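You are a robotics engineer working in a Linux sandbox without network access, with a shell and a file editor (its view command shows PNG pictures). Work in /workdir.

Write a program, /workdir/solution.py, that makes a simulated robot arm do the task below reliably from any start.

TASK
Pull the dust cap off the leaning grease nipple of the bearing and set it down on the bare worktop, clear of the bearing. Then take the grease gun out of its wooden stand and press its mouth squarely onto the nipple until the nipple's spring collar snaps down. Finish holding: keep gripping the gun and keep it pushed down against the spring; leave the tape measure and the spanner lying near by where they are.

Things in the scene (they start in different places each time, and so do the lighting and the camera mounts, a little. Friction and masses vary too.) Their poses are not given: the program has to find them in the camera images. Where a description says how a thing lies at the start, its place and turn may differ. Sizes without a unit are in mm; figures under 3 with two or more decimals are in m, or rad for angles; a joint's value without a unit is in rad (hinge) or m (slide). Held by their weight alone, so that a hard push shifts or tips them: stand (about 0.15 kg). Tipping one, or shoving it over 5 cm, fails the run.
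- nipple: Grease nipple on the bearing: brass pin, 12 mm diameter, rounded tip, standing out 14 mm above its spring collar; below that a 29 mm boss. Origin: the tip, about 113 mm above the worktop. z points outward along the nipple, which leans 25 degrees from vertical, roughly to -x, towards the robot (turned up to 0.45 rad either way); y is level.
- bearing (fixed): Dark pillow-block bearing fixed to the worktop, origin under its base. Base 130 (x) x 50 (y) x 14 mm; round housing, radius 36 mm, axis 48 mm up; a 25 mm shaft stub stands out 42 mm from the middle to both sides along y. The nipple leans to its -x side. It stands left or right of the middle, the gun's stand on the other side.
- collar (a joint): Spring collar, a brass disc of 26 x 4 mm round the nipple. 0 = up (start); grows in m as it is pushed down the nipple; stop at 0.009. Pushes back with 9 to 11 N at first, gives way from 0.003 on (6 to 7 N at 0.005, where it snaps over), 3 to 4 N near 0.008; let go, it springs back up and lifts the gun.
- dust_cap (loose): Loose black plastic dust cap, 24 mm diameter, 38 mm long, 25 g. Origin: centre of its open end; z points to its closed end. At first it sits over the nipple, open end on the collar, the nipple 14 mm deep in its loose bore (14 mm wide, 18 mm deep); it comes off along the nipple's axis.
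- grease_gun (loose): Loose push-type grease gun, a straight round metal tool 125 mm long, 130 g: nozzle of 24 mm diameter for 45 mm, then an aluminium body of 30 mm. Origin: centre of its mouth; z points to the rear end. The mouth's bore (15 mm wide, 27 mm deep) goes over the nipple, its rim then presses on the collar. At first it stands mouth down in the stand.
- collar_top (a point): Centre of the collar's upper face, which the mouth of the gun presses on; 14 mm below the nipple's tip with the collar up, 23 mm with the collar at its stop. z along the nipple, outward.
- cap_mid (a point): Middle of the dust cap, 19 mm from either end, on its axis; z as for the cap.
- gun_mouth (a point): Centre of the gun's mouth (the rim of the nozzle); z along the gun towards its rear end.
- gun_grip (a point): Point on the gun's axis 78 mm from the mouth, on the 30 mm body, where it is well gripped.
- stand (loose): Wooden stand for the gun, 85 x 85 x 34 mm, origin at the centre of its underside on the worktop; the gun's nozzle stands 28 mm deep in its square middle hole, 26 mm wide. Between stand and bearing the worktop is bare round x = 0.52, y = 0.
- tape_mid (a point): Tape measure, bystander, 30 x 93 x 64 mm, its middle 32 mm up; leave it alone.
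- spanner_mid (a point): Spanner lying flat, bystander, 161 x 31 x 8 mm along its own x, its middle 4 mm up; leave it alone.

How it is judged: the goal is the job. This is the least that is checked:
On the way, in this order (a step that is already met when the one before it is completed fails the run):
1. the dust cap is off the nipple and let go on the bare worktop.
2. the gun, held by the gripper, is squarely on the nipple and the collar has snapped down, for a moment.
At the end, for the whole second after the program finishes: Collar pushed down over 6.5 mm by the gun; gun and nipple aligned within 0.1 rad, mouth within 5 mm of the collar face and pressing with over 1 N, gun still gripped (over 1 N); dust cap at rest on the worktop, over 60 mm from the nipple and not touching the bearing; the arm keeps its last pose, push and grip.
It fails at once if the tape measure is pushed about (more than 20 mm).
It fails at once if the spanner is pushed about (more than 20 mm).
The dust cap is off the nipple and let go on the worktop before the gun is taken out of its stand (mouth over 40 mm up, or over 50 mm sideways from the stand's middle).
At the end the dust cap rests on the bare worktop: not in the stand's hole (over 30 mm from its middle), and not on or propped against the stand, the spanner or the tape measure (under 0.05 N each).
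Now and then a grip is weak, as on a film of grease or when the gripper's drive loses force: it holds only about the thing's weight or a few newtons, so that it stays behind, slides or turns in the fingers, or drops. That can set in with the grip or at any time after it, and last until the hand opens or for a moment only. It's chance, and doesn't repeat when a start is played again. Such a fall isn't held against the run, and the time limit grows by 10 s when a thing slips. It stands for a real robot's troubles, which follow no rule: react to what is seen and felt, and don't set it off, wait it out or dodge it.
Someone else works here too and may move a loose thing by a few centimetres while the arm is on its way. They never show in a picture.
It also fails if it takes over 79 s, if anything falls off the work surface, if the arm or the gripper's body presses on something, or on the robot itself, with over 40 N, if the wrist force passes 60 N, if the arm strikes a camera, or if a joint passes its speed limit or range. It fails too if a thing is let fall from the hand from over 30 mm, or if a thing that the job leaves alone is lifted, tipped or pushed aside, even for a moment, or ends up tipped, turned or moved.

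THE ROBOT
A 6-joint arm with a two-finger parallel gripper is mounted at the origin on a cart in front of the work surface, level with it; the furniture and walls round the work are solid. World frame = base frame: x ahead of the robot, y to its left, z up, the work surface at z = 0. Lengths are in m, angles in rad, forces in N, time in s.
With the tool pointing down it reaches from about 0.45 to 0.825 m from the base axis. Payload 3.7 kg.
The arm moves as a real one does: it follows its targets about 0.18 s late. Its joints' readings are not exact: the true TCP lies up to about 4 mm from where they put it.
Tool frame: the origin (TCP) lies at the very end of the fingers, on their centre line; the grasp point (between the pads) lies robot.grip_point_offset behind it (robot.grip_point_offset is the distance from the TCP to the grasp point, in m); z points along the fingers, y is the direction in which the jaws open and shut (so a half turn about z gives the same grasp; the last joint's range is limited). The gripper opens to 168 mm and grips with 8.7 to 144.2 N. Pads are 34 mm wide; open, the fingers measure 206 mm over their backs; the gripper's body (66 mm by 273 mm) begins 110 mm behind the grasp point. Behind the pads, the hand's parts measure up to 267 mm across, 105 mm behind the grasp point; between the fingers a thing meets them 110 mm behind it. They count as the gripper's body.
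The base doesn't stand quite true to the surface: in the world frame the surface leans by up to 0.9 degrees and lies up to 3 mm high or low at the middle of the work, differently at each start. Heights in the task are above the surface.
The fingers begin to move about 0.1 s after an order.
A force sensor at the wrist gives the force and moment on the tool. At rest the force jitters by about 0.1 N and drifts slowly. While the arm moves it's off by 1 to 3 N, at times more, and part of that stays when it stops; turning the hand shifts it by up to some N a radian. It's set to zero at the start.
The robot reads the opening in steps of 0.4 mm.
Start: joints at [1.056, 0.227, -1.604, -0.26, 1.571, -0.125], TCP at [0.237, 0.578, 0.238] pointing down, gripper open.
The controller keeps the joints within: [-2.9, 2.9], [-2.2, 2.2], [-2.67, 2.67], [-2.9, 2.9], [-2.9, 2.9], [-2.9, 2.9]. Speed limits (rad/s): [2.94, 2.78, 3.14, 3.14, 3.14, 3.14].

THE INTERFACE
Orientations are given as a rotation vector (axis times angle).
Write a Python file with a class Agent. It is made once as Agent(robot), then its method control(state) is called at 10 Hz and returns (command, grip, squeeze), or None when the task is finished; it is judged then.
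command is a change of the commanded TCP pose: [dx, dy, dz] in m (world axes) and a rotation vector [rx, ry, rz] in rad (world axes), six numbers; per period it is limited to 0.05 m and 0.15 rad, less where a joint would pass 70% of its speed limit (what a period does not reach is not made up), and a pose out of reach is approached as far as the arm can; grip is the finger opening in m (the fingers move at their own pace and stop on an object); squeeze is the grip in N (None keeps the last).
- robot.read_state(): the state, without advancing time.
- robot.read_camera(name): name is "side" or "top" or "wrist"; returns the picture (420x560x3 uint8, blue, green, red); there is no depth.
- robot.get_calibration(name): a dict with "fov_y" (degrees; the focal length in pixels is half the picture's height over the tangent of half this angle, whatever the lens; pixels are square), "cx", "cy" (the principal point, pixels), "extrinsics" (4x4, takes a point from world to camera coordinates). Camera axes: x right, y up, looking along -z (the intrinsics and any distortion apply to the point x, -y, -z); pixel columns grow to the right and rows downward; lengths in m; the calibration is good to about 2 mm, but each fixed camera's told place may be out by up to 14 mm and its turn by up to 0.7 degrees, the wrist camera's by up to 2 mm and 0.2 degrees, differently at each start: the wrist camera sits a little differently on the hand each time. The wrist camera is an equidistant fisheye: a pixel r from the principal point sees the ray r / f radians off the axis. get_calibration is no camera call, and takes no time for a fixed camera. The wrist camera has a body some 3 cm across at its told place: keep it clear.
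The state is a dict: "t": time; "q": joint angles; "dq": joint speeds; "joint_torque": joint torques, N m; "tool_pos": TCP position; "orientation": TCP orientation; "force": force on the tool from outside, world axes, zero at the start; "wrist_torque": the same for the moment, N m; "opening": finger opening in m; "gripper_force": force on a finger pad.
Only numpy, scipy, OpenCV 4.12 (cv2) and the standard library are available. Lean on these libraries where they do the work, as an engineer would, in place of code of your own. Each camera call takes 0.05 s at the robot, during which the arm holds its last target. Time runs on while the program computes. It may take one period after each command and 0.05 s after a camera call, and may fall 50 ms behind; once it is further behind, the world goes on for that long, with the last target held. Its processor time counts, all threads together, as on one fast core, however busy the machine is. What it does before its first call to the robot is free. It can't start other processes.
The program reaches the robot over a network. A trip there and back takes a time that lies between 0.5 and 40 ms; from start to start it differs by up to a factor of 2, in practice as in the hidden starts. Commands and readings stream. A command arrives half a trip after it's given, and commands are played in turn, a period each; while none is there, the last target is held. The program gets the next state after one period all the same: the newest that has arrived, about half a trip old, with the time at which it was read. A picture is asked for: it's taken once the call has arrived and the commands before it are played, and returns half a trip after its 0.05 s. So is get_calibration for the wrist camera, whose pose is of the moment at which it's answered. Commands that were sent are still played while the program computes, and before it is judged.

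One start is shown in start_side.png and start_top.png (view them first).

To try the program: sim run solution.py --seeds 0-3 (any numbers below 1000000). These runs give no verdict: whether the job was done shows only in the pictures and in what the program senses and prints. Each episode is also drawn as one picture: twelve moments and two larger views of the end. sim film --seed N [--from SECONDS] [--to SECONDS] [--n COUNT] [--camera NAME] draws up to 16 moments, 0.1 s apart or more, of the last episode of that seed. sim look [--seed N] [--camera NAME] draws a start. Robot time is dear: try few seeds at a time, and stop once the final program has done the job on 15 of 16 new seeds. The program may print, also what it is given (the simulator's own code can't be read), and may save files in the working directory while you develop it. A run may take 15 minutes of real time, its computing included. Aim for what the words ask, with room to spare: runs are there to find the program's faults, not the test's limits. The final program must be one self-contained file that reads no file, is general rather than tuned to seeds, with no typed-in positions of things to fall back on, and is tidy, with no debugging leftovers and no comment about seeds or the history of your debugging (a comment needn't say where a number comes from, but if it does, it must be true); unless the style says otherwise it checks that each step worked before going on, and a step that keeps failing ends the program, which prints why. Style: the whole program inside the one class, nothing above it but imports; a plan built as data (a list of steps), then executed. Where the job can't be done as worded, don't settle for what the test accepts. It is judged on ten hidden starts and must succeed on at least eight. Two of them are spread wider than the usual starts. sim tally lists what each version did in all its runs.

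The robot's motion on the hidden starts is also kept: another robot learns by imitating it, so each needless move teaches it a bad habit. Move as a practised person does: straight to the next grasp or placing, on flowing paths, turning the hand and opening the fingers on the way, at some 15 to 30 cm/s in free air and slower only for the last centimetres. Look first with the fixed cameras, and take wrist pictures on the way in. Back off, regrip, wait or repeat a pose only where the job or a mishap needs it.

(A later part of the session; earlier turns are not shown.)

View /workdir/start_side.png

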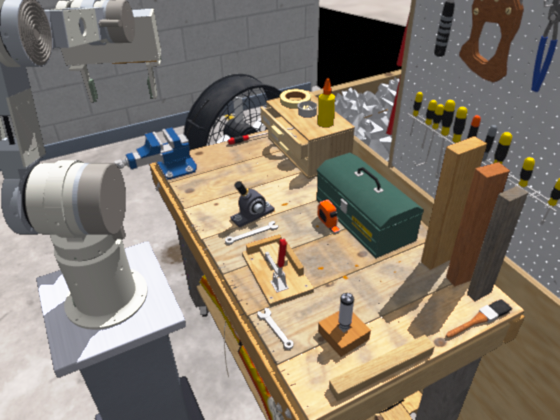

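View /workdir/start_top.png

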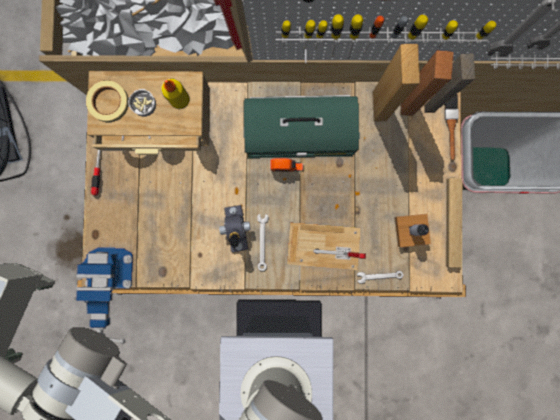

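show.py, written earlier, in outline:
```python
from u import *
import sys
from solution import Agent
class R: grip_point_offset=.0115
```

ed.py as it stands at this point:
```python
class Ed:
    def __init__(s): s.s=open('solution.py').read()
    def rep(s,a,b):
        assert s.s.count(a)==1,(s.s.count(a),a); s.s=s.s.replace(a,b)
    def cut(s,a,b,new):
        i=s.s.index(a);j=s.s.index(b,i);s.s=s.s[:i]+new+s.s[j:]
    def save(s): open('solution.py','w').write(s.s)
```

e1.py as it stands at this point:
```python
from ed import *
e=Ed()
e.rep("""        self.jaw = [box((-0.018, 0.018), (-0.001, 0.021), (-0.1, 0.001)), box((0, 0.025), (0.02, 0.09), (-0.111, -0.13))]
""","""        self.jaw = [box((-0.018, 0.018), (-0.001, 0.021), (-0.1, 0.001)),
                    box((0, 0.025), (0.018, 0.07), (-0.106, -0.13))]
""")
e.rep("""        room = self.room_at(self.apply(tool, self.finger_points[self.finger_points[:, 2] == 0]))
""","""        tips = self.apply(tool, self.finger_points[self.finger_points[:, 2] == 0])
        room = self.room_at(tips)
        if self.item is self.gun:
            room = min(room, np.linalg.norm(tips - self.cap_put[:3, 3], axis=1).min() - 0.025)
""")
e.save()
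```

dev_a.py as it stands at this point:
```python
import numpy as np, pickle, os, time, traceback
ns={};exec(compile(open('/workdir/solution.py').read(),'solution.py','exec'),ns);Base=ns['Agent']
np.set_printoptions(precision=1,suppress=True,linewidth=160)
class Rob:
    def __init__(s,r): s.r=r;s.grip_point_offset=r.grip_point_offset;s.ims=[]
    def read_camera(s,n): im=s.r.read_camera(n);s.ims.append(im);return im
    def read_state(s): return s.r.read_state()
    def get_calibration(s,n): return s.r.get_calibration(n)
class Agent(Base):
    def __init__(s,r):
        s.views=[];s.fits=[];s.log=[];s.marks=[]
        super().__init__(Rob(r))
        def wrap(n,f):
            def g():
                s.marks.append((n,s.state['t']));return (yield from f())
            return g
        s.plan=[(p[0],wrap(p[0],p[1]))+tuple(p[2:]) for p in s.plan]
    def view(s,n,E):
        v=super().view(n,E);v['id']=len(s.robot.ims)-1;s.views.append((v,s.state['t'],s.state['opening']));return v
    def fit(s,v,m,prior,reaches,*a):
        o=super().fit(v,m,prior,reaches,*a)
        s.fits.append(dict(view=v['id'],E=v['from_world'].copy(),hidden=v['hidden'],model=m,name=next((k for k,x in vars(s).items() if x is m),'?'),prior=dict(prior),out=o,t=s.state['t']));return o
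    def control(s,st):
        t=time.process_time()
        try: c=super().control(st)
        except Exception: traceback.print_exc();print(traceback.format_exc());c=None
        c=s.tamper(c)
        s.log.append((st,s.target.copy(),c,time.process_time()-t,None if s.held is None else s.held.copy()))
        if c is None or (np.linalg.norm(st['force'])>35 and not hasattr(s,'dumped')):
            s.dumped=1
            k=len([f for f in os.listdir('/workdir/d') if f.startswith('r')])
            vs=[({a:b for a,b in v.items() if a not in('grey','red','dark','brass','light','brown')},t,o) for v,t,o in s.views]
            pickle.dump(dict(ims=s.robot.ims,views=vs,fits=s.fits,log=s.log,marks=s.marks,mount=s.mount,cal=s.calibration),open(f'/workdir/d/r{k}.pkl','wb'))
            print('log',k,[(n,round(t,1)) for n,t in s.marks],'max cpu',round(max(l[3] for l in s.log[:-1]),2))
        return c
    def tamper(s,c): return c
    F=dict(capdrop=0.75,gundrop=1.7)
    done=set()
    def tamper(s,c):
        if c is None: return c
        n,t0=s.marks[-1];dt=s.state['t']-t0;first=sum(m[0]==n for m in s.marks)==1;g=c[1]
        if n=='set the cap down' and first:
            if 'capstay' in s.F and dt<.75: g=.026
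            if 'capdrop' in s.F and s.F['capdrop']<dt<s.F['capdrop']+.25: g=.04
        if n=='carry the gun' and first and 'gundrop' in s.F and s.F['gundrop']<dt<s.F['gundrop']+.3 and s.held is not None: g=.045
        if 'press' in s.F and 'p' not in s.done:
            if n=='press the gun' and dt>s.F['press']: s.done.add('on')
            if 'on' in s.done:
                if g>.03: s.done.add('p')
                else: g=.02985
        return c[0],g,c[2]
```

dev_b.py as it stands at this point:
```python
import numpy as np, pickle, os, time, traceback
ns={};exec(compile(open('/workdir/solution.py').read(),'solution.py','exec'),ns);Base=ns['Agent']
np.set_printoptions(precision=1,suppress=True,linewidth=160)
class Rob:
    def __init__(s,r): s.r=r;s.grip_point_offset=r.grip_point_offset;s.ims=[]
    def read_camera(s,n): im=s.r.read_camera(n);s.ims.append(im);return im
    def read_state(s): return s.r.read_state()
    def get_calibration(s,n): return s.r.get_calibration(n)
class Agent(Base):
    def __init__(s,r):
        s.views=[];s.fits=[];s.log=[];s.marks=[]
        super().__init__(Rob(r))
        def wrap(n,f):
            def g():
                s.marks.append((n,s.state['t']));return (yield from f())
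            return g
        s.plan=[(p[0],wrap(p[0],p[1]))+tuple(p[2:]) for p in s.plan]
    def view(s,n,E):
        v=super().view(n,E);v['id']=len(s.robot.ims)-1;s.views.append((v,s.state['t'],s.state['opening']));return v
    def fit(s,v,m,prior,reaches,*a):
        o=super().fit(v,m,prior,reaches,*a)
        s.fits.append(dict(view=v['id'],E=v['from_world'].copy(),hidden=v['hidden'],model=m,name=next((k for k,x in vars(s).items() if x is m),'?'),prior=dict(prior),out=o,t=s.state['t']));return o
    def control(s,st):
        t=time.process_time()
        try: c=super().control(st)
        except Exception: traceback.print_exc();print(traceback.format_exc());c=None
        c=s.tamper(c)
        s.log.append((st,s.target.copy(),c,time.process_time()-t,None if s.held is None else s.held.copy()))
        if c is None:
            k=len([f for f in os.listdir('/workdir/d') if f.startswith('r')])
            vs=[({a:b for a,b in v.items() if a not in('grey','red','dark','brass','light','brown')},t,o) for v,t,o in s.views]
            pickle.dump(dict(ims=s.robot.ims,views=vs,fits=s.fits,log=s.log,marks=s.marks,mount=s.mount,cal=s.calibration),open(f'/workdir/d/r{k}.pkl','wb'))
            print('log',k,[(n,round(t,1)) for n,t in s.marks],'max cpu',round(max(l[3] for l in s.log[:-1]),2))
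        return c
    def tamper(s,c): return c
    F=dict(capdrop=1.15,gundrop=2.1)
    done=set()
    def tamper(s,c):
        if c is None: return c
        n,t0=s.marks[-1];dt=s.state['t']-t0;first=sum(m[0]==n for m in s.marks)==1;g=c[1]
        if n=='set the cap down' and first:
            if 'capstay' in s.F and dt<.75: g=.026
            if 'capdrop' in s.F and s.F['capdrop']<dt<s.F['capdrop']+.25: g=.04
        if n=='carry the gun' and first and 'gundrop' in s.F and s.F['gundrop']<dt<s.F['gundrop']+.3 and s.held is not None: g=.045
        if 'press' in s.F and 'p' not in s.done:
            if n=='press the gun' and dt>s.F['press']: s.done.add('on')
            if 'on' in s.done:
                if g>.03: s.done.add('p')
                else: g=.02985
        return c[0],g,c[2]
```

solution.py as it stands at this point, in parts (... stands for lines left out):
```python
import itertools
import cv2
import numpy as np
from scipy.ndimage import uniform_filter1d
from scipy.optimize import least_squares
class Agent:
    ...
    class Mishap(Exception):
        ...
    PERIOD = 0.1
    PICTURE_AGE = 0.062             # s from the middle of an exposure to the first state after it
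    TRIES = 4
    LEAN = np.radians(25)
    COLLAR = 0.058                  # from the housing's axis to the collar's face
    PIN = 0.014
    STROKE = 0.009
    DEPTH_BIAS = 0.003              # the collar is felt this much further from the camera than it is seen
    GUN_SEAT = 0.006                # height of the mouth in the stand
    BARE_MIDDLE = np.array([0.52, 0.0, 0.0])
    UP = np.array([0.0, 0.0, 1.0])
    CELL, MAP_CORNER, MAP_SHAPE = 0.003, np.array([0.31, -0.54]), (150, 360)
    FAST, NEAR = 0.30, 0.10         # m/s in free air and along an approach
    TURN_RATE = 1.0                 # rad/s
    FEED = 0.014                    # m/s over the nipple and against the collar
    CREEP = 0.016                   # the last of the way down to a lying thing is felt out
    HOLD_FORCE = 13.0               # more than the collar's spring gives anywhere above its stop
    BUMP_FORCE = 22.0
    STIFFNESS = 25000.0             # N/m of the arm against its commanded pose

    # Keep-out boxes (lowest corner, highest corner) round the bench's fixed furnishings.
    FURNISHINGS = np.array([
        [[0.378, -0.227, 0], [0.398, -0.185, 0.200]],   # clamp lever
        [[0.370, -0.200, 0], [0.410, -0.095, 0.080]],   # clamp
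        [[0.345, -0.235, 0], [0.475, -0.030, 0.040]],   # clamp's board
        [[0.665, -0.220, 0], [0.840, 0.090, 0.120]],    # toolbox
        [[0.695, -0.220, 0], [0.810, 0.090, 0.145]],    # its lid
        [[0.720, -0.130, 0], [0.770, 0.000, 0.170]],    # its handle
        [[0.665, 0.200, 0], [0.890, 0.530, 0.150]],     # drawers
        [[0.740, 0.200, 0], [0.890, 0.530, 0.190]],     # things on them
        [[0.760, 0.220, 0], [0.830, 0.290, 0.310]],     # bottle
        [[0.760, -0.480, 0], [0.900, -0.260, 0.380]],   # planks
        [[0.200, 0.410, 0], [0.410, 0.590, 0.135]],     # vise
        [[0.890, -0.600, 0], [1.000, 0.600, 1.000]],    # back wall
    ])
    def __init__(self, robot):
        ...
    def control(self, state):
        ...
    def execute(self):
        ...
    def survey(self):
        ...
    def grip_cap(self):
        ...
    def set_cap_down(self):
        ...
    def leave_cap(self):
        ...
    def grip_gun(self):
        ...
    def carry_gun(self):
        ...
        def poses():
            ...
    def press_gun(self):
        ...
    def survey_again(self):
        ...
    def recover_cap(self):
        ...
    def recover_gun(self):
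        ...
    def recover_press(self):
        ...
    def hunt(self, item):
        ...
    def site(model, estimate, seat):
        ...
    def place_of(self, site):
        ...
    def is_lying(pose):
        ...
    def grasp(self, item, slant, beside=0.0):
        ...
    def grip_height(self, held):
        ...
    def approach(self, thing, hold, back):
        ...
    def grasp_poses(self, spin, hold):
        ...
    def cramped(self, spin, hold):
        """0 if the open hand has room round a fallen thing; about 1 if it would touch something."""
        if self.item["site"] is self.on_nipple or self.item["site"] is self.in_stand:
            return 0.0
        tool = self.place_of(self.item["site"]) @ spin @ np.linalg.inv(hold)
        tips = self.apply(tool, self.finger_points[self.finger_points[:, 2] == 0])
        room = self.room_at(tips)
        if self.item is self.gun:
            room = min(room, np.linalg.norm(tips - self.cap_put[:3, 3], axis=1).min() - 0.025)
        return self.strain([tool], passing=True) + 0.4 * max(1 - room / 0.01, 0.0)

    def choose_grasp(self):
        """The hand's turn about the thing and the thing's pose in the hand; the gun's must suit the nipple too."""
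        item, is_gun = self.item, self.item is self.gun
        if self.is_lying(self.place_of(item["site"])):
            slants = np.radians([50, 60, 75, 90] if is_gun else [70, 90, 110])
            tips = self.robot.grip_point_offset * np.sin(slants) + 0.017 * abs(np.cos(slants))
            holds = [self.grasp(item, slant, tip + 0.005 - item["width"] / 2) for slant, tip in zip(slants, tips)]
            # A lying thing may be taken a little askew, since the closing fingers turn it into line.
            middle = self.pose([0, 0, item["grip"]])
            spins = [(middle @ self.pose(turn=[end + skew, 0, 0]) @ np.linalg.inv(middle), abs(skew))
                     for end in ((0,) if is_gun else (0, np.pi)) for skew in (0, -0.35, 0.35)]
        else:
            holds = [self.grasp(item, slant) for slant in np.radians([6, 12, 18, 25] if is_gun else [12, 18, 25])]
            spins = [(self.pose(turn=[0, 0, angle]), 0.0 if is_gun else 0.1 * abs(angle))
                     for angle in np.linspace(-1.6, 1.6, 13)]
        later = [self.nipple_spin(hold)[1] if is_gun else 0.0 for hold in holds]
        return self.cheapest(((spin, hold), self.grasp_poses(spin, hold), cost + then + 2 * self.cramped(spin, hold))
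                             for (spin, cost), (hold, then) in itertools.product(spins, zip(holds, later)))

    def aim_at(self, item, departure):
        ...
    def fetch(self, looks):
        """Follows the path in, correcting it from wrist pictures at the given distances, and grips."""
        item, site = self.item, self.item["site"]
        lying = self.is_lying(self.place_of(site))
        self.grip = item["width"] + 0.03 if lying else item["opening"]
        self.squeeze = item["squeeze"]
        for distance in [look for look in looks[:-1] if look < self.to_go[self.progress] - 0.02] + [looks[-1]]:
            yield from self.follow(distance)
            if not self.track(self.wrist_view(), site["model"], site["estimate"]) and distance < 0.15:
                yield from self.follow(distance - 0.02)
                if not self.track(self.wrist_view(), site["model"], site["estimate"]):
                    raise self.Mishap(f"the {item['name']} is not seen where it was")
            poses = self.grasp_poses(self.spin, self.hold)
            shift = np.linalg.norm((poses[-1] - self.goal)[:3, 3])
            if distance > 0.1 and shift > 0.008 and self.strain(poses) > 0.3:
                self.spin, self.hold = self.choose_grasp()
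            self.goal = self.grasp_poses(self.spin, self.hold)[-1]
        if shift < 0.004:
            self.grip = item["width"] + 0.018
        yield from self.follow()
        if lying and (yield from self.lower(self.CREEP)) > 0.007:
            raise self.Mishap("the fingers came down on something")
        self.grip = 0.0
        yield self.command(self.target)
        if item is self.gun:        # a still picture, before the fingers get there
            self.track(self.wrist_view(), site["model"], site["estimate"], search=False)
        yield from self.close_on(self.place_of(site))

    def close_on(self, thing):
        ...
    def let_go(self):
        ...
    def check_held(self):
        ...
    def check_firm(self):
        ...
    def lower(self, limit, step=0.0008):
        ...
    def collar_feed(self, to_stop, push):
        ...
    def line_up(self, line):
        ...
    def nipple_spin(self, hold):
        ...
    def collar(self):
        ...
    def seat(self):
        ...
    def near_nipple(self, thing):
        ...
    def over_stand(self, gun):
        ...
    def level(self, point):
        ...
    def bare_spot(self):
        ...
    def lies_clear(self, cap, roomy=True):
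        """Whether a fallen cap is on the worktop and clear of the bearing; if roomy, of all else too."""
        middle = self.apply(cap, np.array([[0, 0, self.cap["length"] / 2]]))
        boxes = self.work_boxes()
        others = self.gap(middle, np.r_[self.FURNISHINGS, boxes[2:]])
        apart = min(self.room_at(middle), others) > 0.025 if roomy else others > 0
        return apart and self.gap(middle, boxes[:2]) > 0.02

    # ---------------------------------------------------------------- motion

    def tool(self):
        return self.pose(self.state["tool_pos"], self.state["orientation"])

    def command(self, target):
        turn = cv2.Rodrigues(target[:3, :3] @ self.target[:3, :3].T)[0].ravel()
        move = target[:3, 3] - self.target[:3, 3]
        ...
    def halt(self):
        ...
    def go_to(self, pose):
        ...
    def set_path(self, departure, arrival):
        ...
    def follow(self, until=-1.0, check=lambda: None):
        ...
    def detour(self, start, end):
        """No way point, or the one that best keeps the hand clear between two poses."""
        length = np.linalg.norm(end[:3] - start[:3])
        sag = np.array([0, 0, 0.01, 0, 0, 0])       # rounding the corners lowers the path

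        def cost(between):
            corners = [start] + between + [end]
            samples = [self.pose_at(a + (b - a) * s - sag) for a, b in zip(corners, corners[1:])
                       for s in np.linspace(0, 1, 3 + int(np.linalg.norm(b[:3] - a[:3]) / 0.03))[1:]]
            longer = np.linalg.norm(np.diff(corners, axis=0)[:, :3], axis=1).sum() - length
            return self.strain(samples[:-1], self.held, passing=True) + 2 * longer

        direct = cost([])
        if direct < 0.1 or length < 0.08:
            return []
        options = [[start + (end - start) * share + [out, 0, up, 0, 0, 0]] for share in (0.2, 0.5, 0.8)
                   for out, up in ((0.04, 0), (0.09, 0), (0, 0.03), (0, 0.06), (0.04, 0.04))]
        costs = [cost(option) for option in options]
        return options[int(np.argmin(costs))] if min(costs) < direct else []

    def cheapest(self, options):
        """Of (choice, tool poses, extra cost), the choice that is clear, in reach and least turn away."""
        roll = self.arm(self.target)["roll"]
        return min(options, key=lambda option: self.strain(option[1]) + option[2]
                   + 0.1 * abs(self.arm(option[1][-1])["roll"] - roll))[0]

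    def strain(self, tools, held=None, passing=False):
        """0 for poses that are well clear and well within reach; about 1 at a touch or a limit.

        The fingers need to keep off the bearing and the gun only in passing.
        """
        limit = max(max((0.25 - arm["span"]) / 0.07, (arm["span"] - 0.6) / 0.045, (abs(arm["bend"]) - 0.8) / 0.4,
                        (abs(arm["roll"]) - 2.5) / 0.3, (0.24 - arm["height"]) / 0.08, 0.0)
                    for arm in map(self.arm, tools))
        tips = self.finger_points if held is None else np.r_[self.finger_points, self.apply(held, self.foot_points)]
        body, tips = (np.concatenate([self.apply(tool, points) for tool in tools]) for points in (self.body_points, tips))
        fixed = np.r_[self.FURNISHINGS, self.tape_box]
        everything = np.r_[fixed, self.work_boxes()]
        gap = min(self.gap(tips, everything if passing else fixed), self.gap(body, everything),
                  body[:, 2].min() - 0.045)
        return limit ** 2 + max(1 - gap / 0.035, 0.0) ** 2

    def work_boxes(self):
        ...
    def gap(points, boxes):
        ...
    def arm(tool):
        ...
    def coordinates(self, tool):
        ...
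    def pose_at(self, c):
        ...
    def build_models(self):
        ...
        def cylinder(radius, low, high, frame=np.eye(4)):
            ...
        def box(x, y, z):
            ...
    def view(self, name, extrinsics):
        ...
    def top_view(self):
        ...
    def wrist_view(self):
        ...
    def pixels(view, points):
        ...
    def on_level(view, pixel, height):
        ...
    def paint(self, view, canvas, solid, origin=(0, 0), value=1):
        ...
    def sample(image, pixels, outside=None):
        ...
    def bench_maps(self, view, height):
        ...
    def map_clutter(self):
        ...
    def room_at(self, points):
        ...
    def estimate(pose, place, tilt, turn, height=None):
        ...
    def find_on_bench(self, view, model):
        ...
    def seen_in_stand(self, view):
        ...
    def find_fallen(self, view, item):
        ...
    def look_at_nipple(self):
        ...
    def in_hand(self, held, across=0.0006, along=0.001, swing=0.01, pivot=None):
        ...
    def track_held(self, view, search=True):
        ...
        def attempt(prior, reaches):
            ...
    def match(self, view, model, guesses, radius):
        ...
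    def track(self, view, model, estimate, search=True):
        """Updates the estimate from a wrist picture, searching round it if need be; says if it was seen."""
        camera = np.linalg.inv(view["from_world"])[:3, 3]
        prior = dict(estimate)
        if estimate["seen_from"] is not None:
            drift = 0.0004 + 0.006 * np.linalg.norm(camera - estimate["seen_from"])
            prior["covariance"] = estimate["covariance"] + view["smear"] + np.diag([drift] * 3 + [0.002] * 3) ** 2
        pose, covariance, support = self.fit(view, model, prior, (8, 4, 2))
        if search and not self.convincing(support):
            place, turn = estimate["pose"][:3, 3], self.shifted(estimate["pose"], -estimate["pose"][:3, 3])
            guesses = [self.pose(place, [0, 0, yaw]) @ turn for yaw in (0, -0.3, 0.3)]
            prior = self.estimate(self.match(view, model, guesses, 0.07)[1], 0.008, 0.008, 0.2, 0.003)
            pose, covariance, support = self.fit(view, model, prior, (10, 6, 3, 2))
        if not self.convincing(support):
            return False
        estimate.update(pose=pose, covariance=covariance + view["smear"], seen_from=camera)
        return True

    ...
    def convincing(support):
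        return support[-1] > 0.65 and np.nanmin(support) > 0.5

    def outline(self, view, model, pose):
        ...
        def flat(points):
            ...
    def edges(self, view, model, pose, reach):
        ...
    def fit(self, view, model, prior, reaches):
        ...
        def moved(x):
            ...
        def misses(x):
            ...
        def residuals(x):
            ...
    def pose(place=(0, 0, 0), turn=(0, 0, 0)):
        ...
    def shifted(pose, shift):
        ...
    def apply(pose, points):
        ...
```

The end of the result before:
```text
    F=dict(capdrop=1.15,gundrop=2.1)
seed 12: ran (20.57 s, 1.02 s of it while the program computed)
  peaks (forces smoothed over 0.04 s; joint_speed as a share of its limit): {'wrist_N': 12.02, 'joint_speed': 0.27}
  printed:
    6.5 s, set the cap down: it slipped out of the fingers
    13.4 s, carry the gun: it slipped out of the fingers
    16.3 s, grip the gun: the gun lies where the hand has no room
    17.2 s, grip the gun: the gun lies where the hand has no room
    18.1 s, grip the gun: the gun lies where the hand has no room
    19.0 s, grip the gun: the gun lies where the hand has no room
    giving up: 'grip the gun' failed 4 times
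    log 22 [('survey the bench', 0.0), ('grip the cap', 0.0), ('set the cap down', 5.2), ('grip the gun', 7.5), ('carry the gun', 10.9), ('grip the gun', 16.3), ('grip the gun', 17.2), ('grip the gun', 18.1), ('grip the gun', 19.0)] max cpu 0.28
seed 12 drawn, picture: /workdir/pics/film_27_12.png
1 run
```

```bash
cd /workdir && python3 - <<'E'
from show import *
d=load(22)
for f in d['fits']:
    if f['name'] in('gun_model','cap_model') and np.nanmean(f['out'][2])>.6: print(f['view'],round(f['t'],1),f['name'],(f['out'][0][:3,3]*1e3).round(),f['out'][0][:3,2].round(2),f['out'][2].round(2))
cv2.imwrite('b.png',np.hstack([cv2.resize(d['ims'][i],None,fx=1.4,fy=1.4) for i in (0,-1)]))
E
```

View /workdir/b.png

```text
4 7.5 cap_model [ 621. -244.   17.] [-0.58 -0.81 -0.01] [1.]
4 7.5 cap_model [ 621. -244.   17.] [-0.57 -0.82 -0.01] [0.95]
4 7.5 cap_model [ 621. -245.   17.] [-0.58 -0.81 -0.01] [1.]
11 14.2 gun_model [ 524. -134.   17.] [-0.25 -0.97  0.  ] [ nan 0.64]
12 16.3 gun_model [ 523. -149.   18.] [-0.26 -0.96  0.01] [1. 1.]
12 16.3 gun_model [ 489. -264.   18.] [ 0.3   0.95 -0.  ] [0.75 0.65]
13 17.2 gun_model [ 520. -153.   17.] [-0.25 -0.97 -0.01] [0.45 1.  ]
13 17.2 gun_model [ 494. -271.   17.] [ 0.19  0.98 -0.03] [0.63 0.7 ]
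14 18.1 gun_model [ 520. -153.   17.] [-0.25 -0.97 -0.  ] [0.42 1.  ]
14 18.1 gun_model [ 494. -271.   17.] [ 0.19  0.98 -0.03] [0.61 0.7 ]
15 19.0 gun_model [ 520. -153.   17.] [-0.25 -0.97 -0.  ] [0.42 1.  ]
15 19.0 gun_model [ 494. -271.   17.] [ 0.19  0.98 -0.03] [0.61 0.7 ]
```

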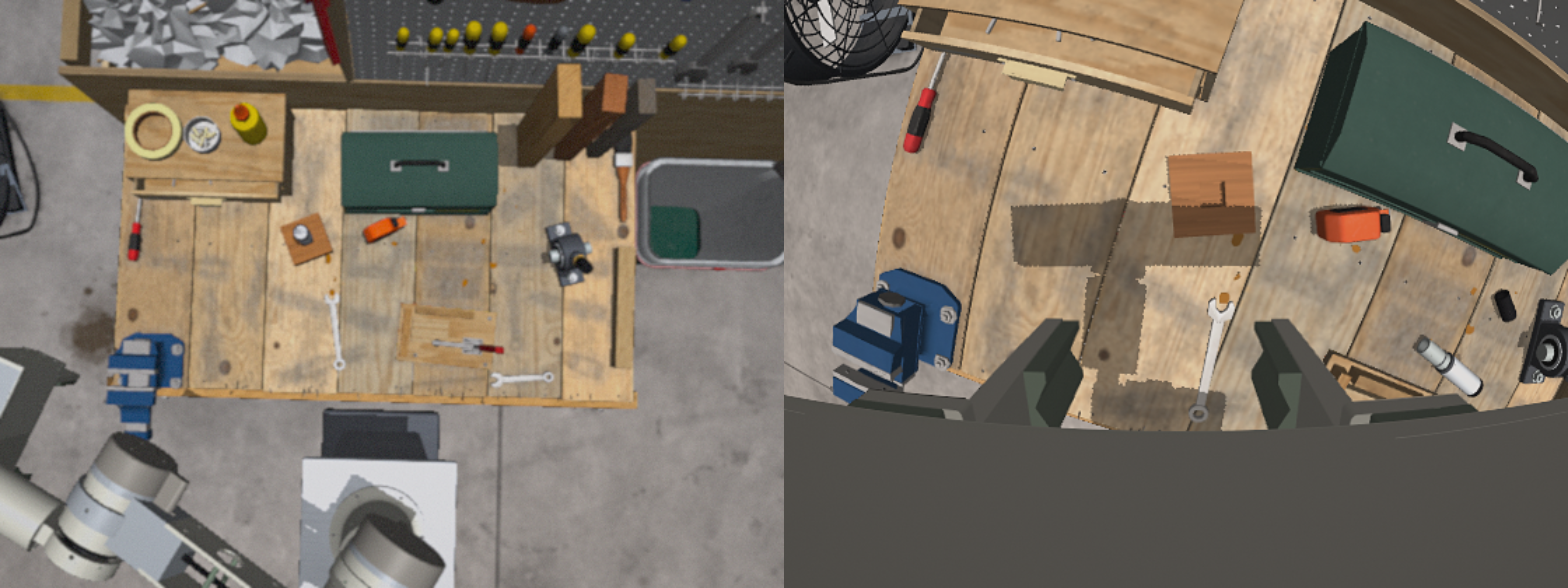

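```bash
cd /workdir && python3 - <<'E'
from show import *
d=load(20)
out=[]
for i,h in ((18,0.012),(17,0.012),(15,.012)):
    v,t,o=d['views'][i]
    xs=np.arange(.56,.32,-.0005);ys=np.arange(0.0,-.28,-.0005)
    P=np.stack(np.meshgrid(xs,ys,indexing='ij'),-1).reshape(-1,2)
    px=a.pixels(v,np.c_[P,np.full(len(P),h)]).reshape(len(xs),len(ys),2).astype('float32')
    im=cv2.remap(d['ims'][i],px,None,cv2.INTER_LINEAR)
    f=lambda x,y:(int(-y/.0005),int((.56-x)/.0005))
    cv2.rectangle(im,f(.345,-.235),f(.475,-.03),(0,0,255),1)
    for x in np.arange(.34,.56,.02): cv2.putText(im,f'{x:.2f}',f(x,0),0,.4,(255,0,0))
    out.append(im)
cv2.imwrite('b.png',np.hstack(out))
E
```

View /workdir/b.png

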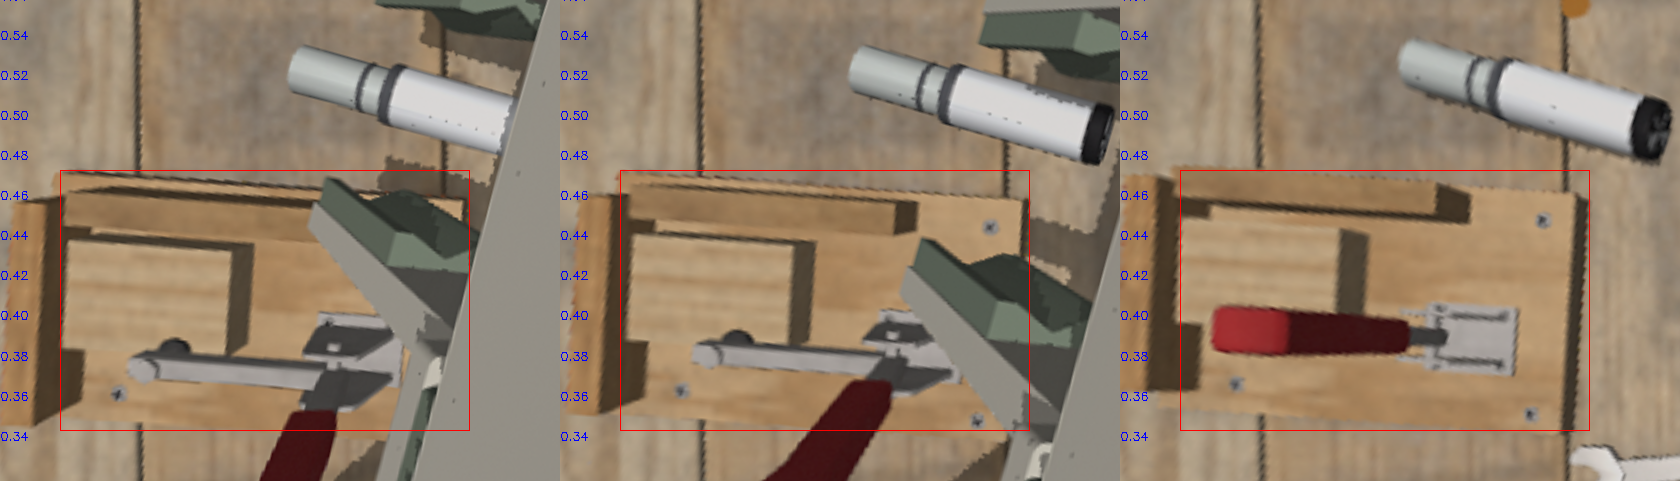

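```bash
cd /workdir && cat > e1.py <<'E'
from ed import *
e=Ed()
e.rep("""        [[0.345, -0.235, 0], [0.475, -0.030, 0.040]],   # clamp's board
""","""        [[0.345, -0.170, 0], [0.473, -0.030, 0.040]],   # clamp's board, with its fences
        [[0.340, -0.235, 0], [0.463, -0.170, 0.020]],   # the board's bare end
""")
e.rep("""        self.grip = item["width"] + 0.03 if lying else item["opening"]""","""        self.grip = item["width"] + 0.02 if lying else item["opening"]""")
e.rep("""        tips = self.apply(tool, self.finger_points[self.finger_points[:, 2] == 0])
        room = self.room_at(tips)
""","""        fingers = self.finger_points * [1, (self.item["width"] / 2 + 0.024) / self.finger_points[:, 1].max(), 1]
        tips = self.apply(tool, fingers[fingers[:, 2] == 0])
        room = self.room_at(tips)
""")
e.rep("return self.strain([tool], passing=True) + 0.4","return self.strain([tool], fingers) + 0.4")
e.rep("""        sag = np.array([0, 0, 0.01, 0, 0, 0])       # rounding the corners lowers the path
""","""        sag = np.array([0, 0, 0.01, 0, 0, 0])       # rounding the corners lowers the path
        tips = self.finger_points
        if self.held is not None:
            tips = np.r_[tips, self.apply(self.held, self.foot_points)]
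""")
e.rep("self.strain(samples[:-1], self.held, passing=True)","self.strain(samples[:-1], tips)")
e.cut("    def strain(","        limit = max(",'''    def strain(self, tools, tips=None):
        """0 for poses that are well clear and well within reach; about 1 at a touch or a limit.

        Tips, if given, are points in the tool frame that must keep off the bearing and the stand too.
        """
''')
e.cut("        tips = self.finger_points if held is None","        return limit ** 2",'''        fixed = np.r_[self.FURNISHINGS, self.tape_box]
        everything = np.r_[fixed, self.work_boxes()]
        tips, obstacles = (self.finger_points, fixed) if tips is None else (tips, everything)
        body = np.concatenate([self.apply(tool, self.body_points) for tool in tools])
        tips = np.concatenate([self.apply(tool, tips) for tool in tools])
        gap = min(self.gap(tips, obstacles), self.gap(body, everything), body[:, 2].min() - 0.045)
''')
e.cut("            middle = self.pose([0, 0, item[\"grip\"]])","        else:\n            holds",'''            ends, shifts = ((0,), (0, 0.02)) if is_gun else ((0, np.pi), (0,))
            spins = [(self.pose([0, 0, item["grip"] + shift], [end + skew, 0, 0]) @ self.pose([0, 0, -item["grip"]]),
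                      abs(skew) + 10 * shift) for end, shift, skew in itertools.product(ends, shifts, (0, -0.3, 0.3))]
''')
e.save()
E
python3 e1.py && . ./mk.sh && mk a "dict(capdrop=0.75,gundrop=1.7)" && sim run dev_a.py --seeds 12; mk b "dict(capdrop=1.15,gundrop=2.1)"; sim run dev_b.py --seeds 17
```

```text
seed 12: ran (42.53 s, 1.52 s of it while the program computed)
  peaks (forces smoothed over 0.04 s; joint_speed as a share of its limit): {'wrist_N': 12.94, 'joint_speed': 0.5}
  printed:
    6.5 s, set the cap down: it slipped out of the fingers
    13.4 s, carry the gun: it slipped out of the fingers
    18.4 s, grip the gun: the gun is not seen where it was
    23.9 s, grip the gun: the gun is not seen where it was
    done: the cap is on the worktop and the gun holds the collar down
    log 23 [('survey the bench', 0.0), ('grip the cap', 0.0), ('set the cap down', 5.2), ('grip the gun', 7.5), ('carry the gun', 10.9), ('grip the gun', 16.3), ('grip the gun', 21.6), ('grip the gun', 27.1), ('carry the gun', 32.8), ('press the gun', 36.2)] max cpu 0.27
seed 12 drawn, picture: /workdir/pics/film_28_12.png
1 run
seed 17: ran (35.27 s, 1.25 s of it while the program computed)
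  peaks (forces smoothed over 0.04 s; joint_speed as a share of its limit): {'wrist_N': 13.98, 'joint_speed': 0.31}
  printed:
    4.8 s, set the cap down: it slipped out of the fingers
    11.9 s, carry the gun: it slipped out of the fingers
    14.9 s, grip the gun: the gun is not seen where it was
    done: the cap is on the worktop and the gun holds the collar down
    log 24 [('survey the bench', 0.0), ('grip the cap', 0.0), ('set the cap down', 3.1), ('grip the gun', 6.0), ('carry the gun', 9.2), ('grip the gun', 12.7), ('grip the gun', 20.1), ('carry the gun', 26.1), ('press the gun', 29.4)] max cpu 0.27
seed 17 drawn, picture: /workdir/pics/film_29_17.png
1 run
```

```bash
cd /workdir && python3 - <<'E'
from show import *
for k in (23,24):
  d=load(k)
  for i,(v,t,o) in enumerate(d['views']):
    fs=[f for f in d['fits'] if f['view']==i and f['name']=='gun_model']
    if fs:
        f=max(fs,key=lambda f:np.nan_to_num(f['out'][2]).sum())
        print(k,i,round(t,1),v['fisheye'],len(fs),(f['out'][0][:3,3]*1e3).round(),f['out'][0][:3,2].round(2),f['out'][2].round(2), (v['tool'][:3,3]*1e3).round() if v['fisheye'] else '')
E
```

View /workdir/pics/film_29_17.png

```text
23 11 14.1 True 4 [ 536. -136.   17.] [-0.27 -0.96  0.  ] [0.56 0.6 ] [ 533. -237.  237.]
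23 12 16.3 False 6 [ 533. -154.   18.] [-0.28 -0.96  0.01] [0.94 1.  ] 
23 13 17.7 True 2 [544. -88.  18.] [-0.16 -0.99  0.01] [ nan 0.93] [513. -68. 196.]
23 14 18.2 True 2 [571. -93.  18.] [-0.44 -0.9   0.01] [1.   0.15] [ 513. -143.  169.]
23 15 18.3 True 2 [551. -85.  17.] [-0.24 -0.97  0.01] [0.86 0.24] [ 513. -174.  150.]
23 16 19.5 True 4 [ 497. -264.   17.] [ 0.34  0.94 -0.  ] [0.21 0.56] [ 516. -193.  199.]
23 17 21.6 False 6 [ 533. -154.   18.] [-0.28 -0.96  0.01] [0.94 1.  ] 
23 18 23.1 True 2 [536. -68.  18.] [-0.16 -0.99  0.01] [ nan 0.92] [509. -36. 202.]
23 19 23.6 True 2 [474. -36.  18.] [-0.49 -0.87  0.01] [ nan 0.17] [ 512. -127.  165.]
23 20 23.8 True 2 [530. -67.  17.] [-0.03 -1.    0.01] [0.55 0.04] [ 513. -151.  149.]
23 21 25.0 True 4 [415. 423.  14.] [-1.   -0.01  0.  ] [0.39 0.32] [ 517. -164.  199.]
23 22 27.1 False 4 [ 533. -154.   18.] [-0.28 -0.96  0.01] [0.94 1.  ] 
23 23 28.7 True 2 [ 533. -155.   18.] [-0.28 -0.96  0.01] [nan nan] [504. -41. 197.]
23 24 29.2 True 1 [ 531. -153.   18.] [-0.27 -0.96  0.01] [nan  1.] [ 506. -157.  161.]
23 25 29.6 True 1 [ 532. -154.   17.] [-0.27 -0.96 -0.  ] [0.92 1.  ] [ 506. -234.  114.]
23 26 32.4 True 1 [ 532. -155.   15.] [-0.27 -0.96  0.02] [0.57 0.98] [ 507. -243.   17.]
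24 15 15.9 True 2 [ 347. -207.   14.] [ 0.05  1.   -0.  ] [ nan 0.38] [ 551. -232.  199.]
24 17 20.1 False 2 [502. 172.  16.] [-0.85  0.53  0.  ] [1. 1.] 
24 18 21.8 True 1 [505. 173.  16.] [-0.86  0.52  0.01] [1. 1.] [348. 335. 193.]
24 19 22.4 True 1 [503. 173.  16.] [-0.86  0.52  0.01] [1. 1.] [403. 264. 157.]
24 20 22.9 True 1 [503. 171.  17.] [-0.85  0.52  0.02] [0.73 1.  ] [438. 215. 104.]
24 21 25.7 True 1 [503. 171.  18.] [-0.85  0.52  0.04] [0.   0.99] [438. 210.  14.]
```

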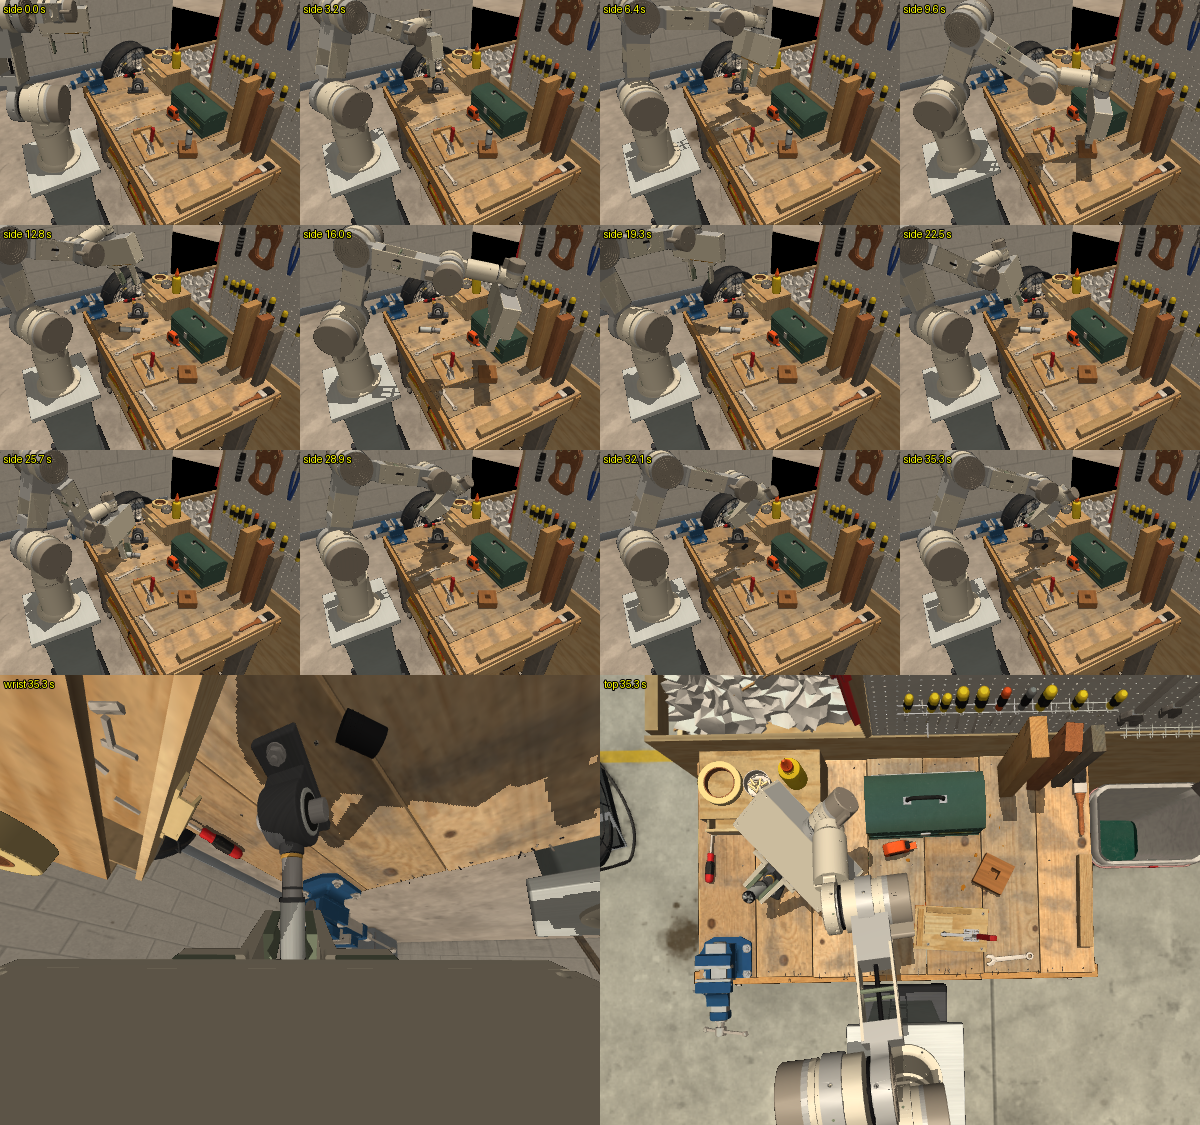

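```bash
cd /workdir && cat > e1.py <<'E'
from ed import *
e=Ed()
e.rep("return support[-1] > 0.65 and np.nanmin(support) > 0.5","return support[-1] > 0.65 and support.min() > 0.5")
e.rep("""        pose, covariance, support = self.fit(view, model, prior, (8, 4, 2))
""","""        pose, covariance, support = self.fit(view, model, prior, (8, 4, 2))
        if model is self.gun_model and support[-1] > 0.85:
            support = support[-1:]  # from close by, a lying gun's rear band is hidden or seen edge on
""")
e.cut("        boxes = self.work_boxes()\n        others","\n    # ---------------------------------------------------------------- motion",'''        bearing = self.gap(self.apply(np.linalg.inv(self.bearing["pose"]), middle),
                           np.array([[[-0.065, -0.042, 0], [0.065, 0.042, 0.085]]]))
        others = self.gap(middle, np.r_[self.FURNISHINGS, self.work_boxes()[2:]])
        if roomy:
            return bearing > 0.04 and min(self.room_at(middle), others) > 0.025
        return bearing > 0.02 and others > 0
''')
e.save()
E
python3 e1.py && . ./mk.sh && mk a "dict(capdrop=0.9,gundrop=1.4)" && sim run dev_a.py --seeds 40-41; mk b "dict(capdrop=1.5,gundrop=2.4)"; sim run dev_b.py --seeds 42
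```

```text
seed 40: ran (26.83 s, 0.82 s of it while the program computed)
  peaks (forces smoothed over 0.04 s; joint_speed as a share of its limit): {'wrist_N': 7.76, 'joint_speed': 0.26}
  printed:
    6.8 s, set the cap down: it slipped out of the fingers
    13.7 s, carry the gun: it slipped out of the fingers
    16.5 s, grip the gun: the gun lies where the hand has no room
    19.4 s, grip the gun: the gun lies where the hand has no room
    22.4 s, grip the gun: the gun lies where the hand has no room
    25.3 s, grip the gun: the gun lies where the hand has no room
    giving up: 'grip the gun' failed 4 times
    log 26 [('survey the bench', 0.0), ('grip the cap', 0.0), ('set the cap down', 5.3), ('grip the gun', 8.0), ('carry the gun', 11.6), ('grip the gun', 16.5), ('grip the gun', 19.4), ('grip the gun', 22.4), ('grip the gun', 25.3)] max cpu 0.35
seed 41: ran (26.88 s, 0.51 s of it while the program computed)
  peaks (forces smoothed over 0.04 s; joint_speed as a share of its limit): {'wrist_N': 10.81, 'joint_speed': 0.28}
  printed:
    4.6 s, set the cap down: it slipped out of the fingers
    11.3 s, carry the gun: it slipped out of the fingers
    15.5 s, carry the gun: the gun is nowhere to be seen
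    20.4 s, carry the gun: the gun is nowhere to be seen
    25.4 s, carry the gun: the gun is nowhere to be seen
    giving up: 'carry the gun' failed 4 times
    log 25 [('survey the bench', 0.0), ('grip the cap', 0.0), ('set the cap down', 3.1), ('grip the gun', 5.8), ('carry the gun', 9.3)] max cpu 0.35
seed 40 drawn, picture: /workdir/pics/film_31_40.png
seed 41 drawn, picture: /workdir/pics/film_31_41.png
2 run
seed 42: ran (19.97 s, 0.81 s of it while the program computed)
  peaks (forces smoothed over 0.04 s; joint_speed as a share of its limit): {'wrist_N': 10.49, 'joint_speed': 0.31}
  printed:
    5.7 s, set the cap down: it slipped out of the fingers
    10.5 s, set the cap down: the cap is nowhere to be seen
    11.3 s, grip the cap: the cap lies where the hand has no room
    12.3 s, grip the cap: the cap lies where the hand has no room
    13.3 s, grip the cap: the cap lies where the hand has no room
    18.5 s, grip the cap: the cap is nowhere to be seen
    giving up: 'grip the cap' failed 4 times
    log 27 [('survey the bench', 0.0), ('grip the cap', 0.0), ('set the cap down', 3.6), ('grip the cap', 11.3), ('grip the cap', 12.3), ('grip the cap', 13.3)] max cpu 0.23
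seed 42 drawn, picture: /workdir/pics/film_32_42.png
1 run
```

View /workdir/pics/film_31_40.png

View /workdir/pics/film_31_41.png

View /workdir/pics/film_32_42.png

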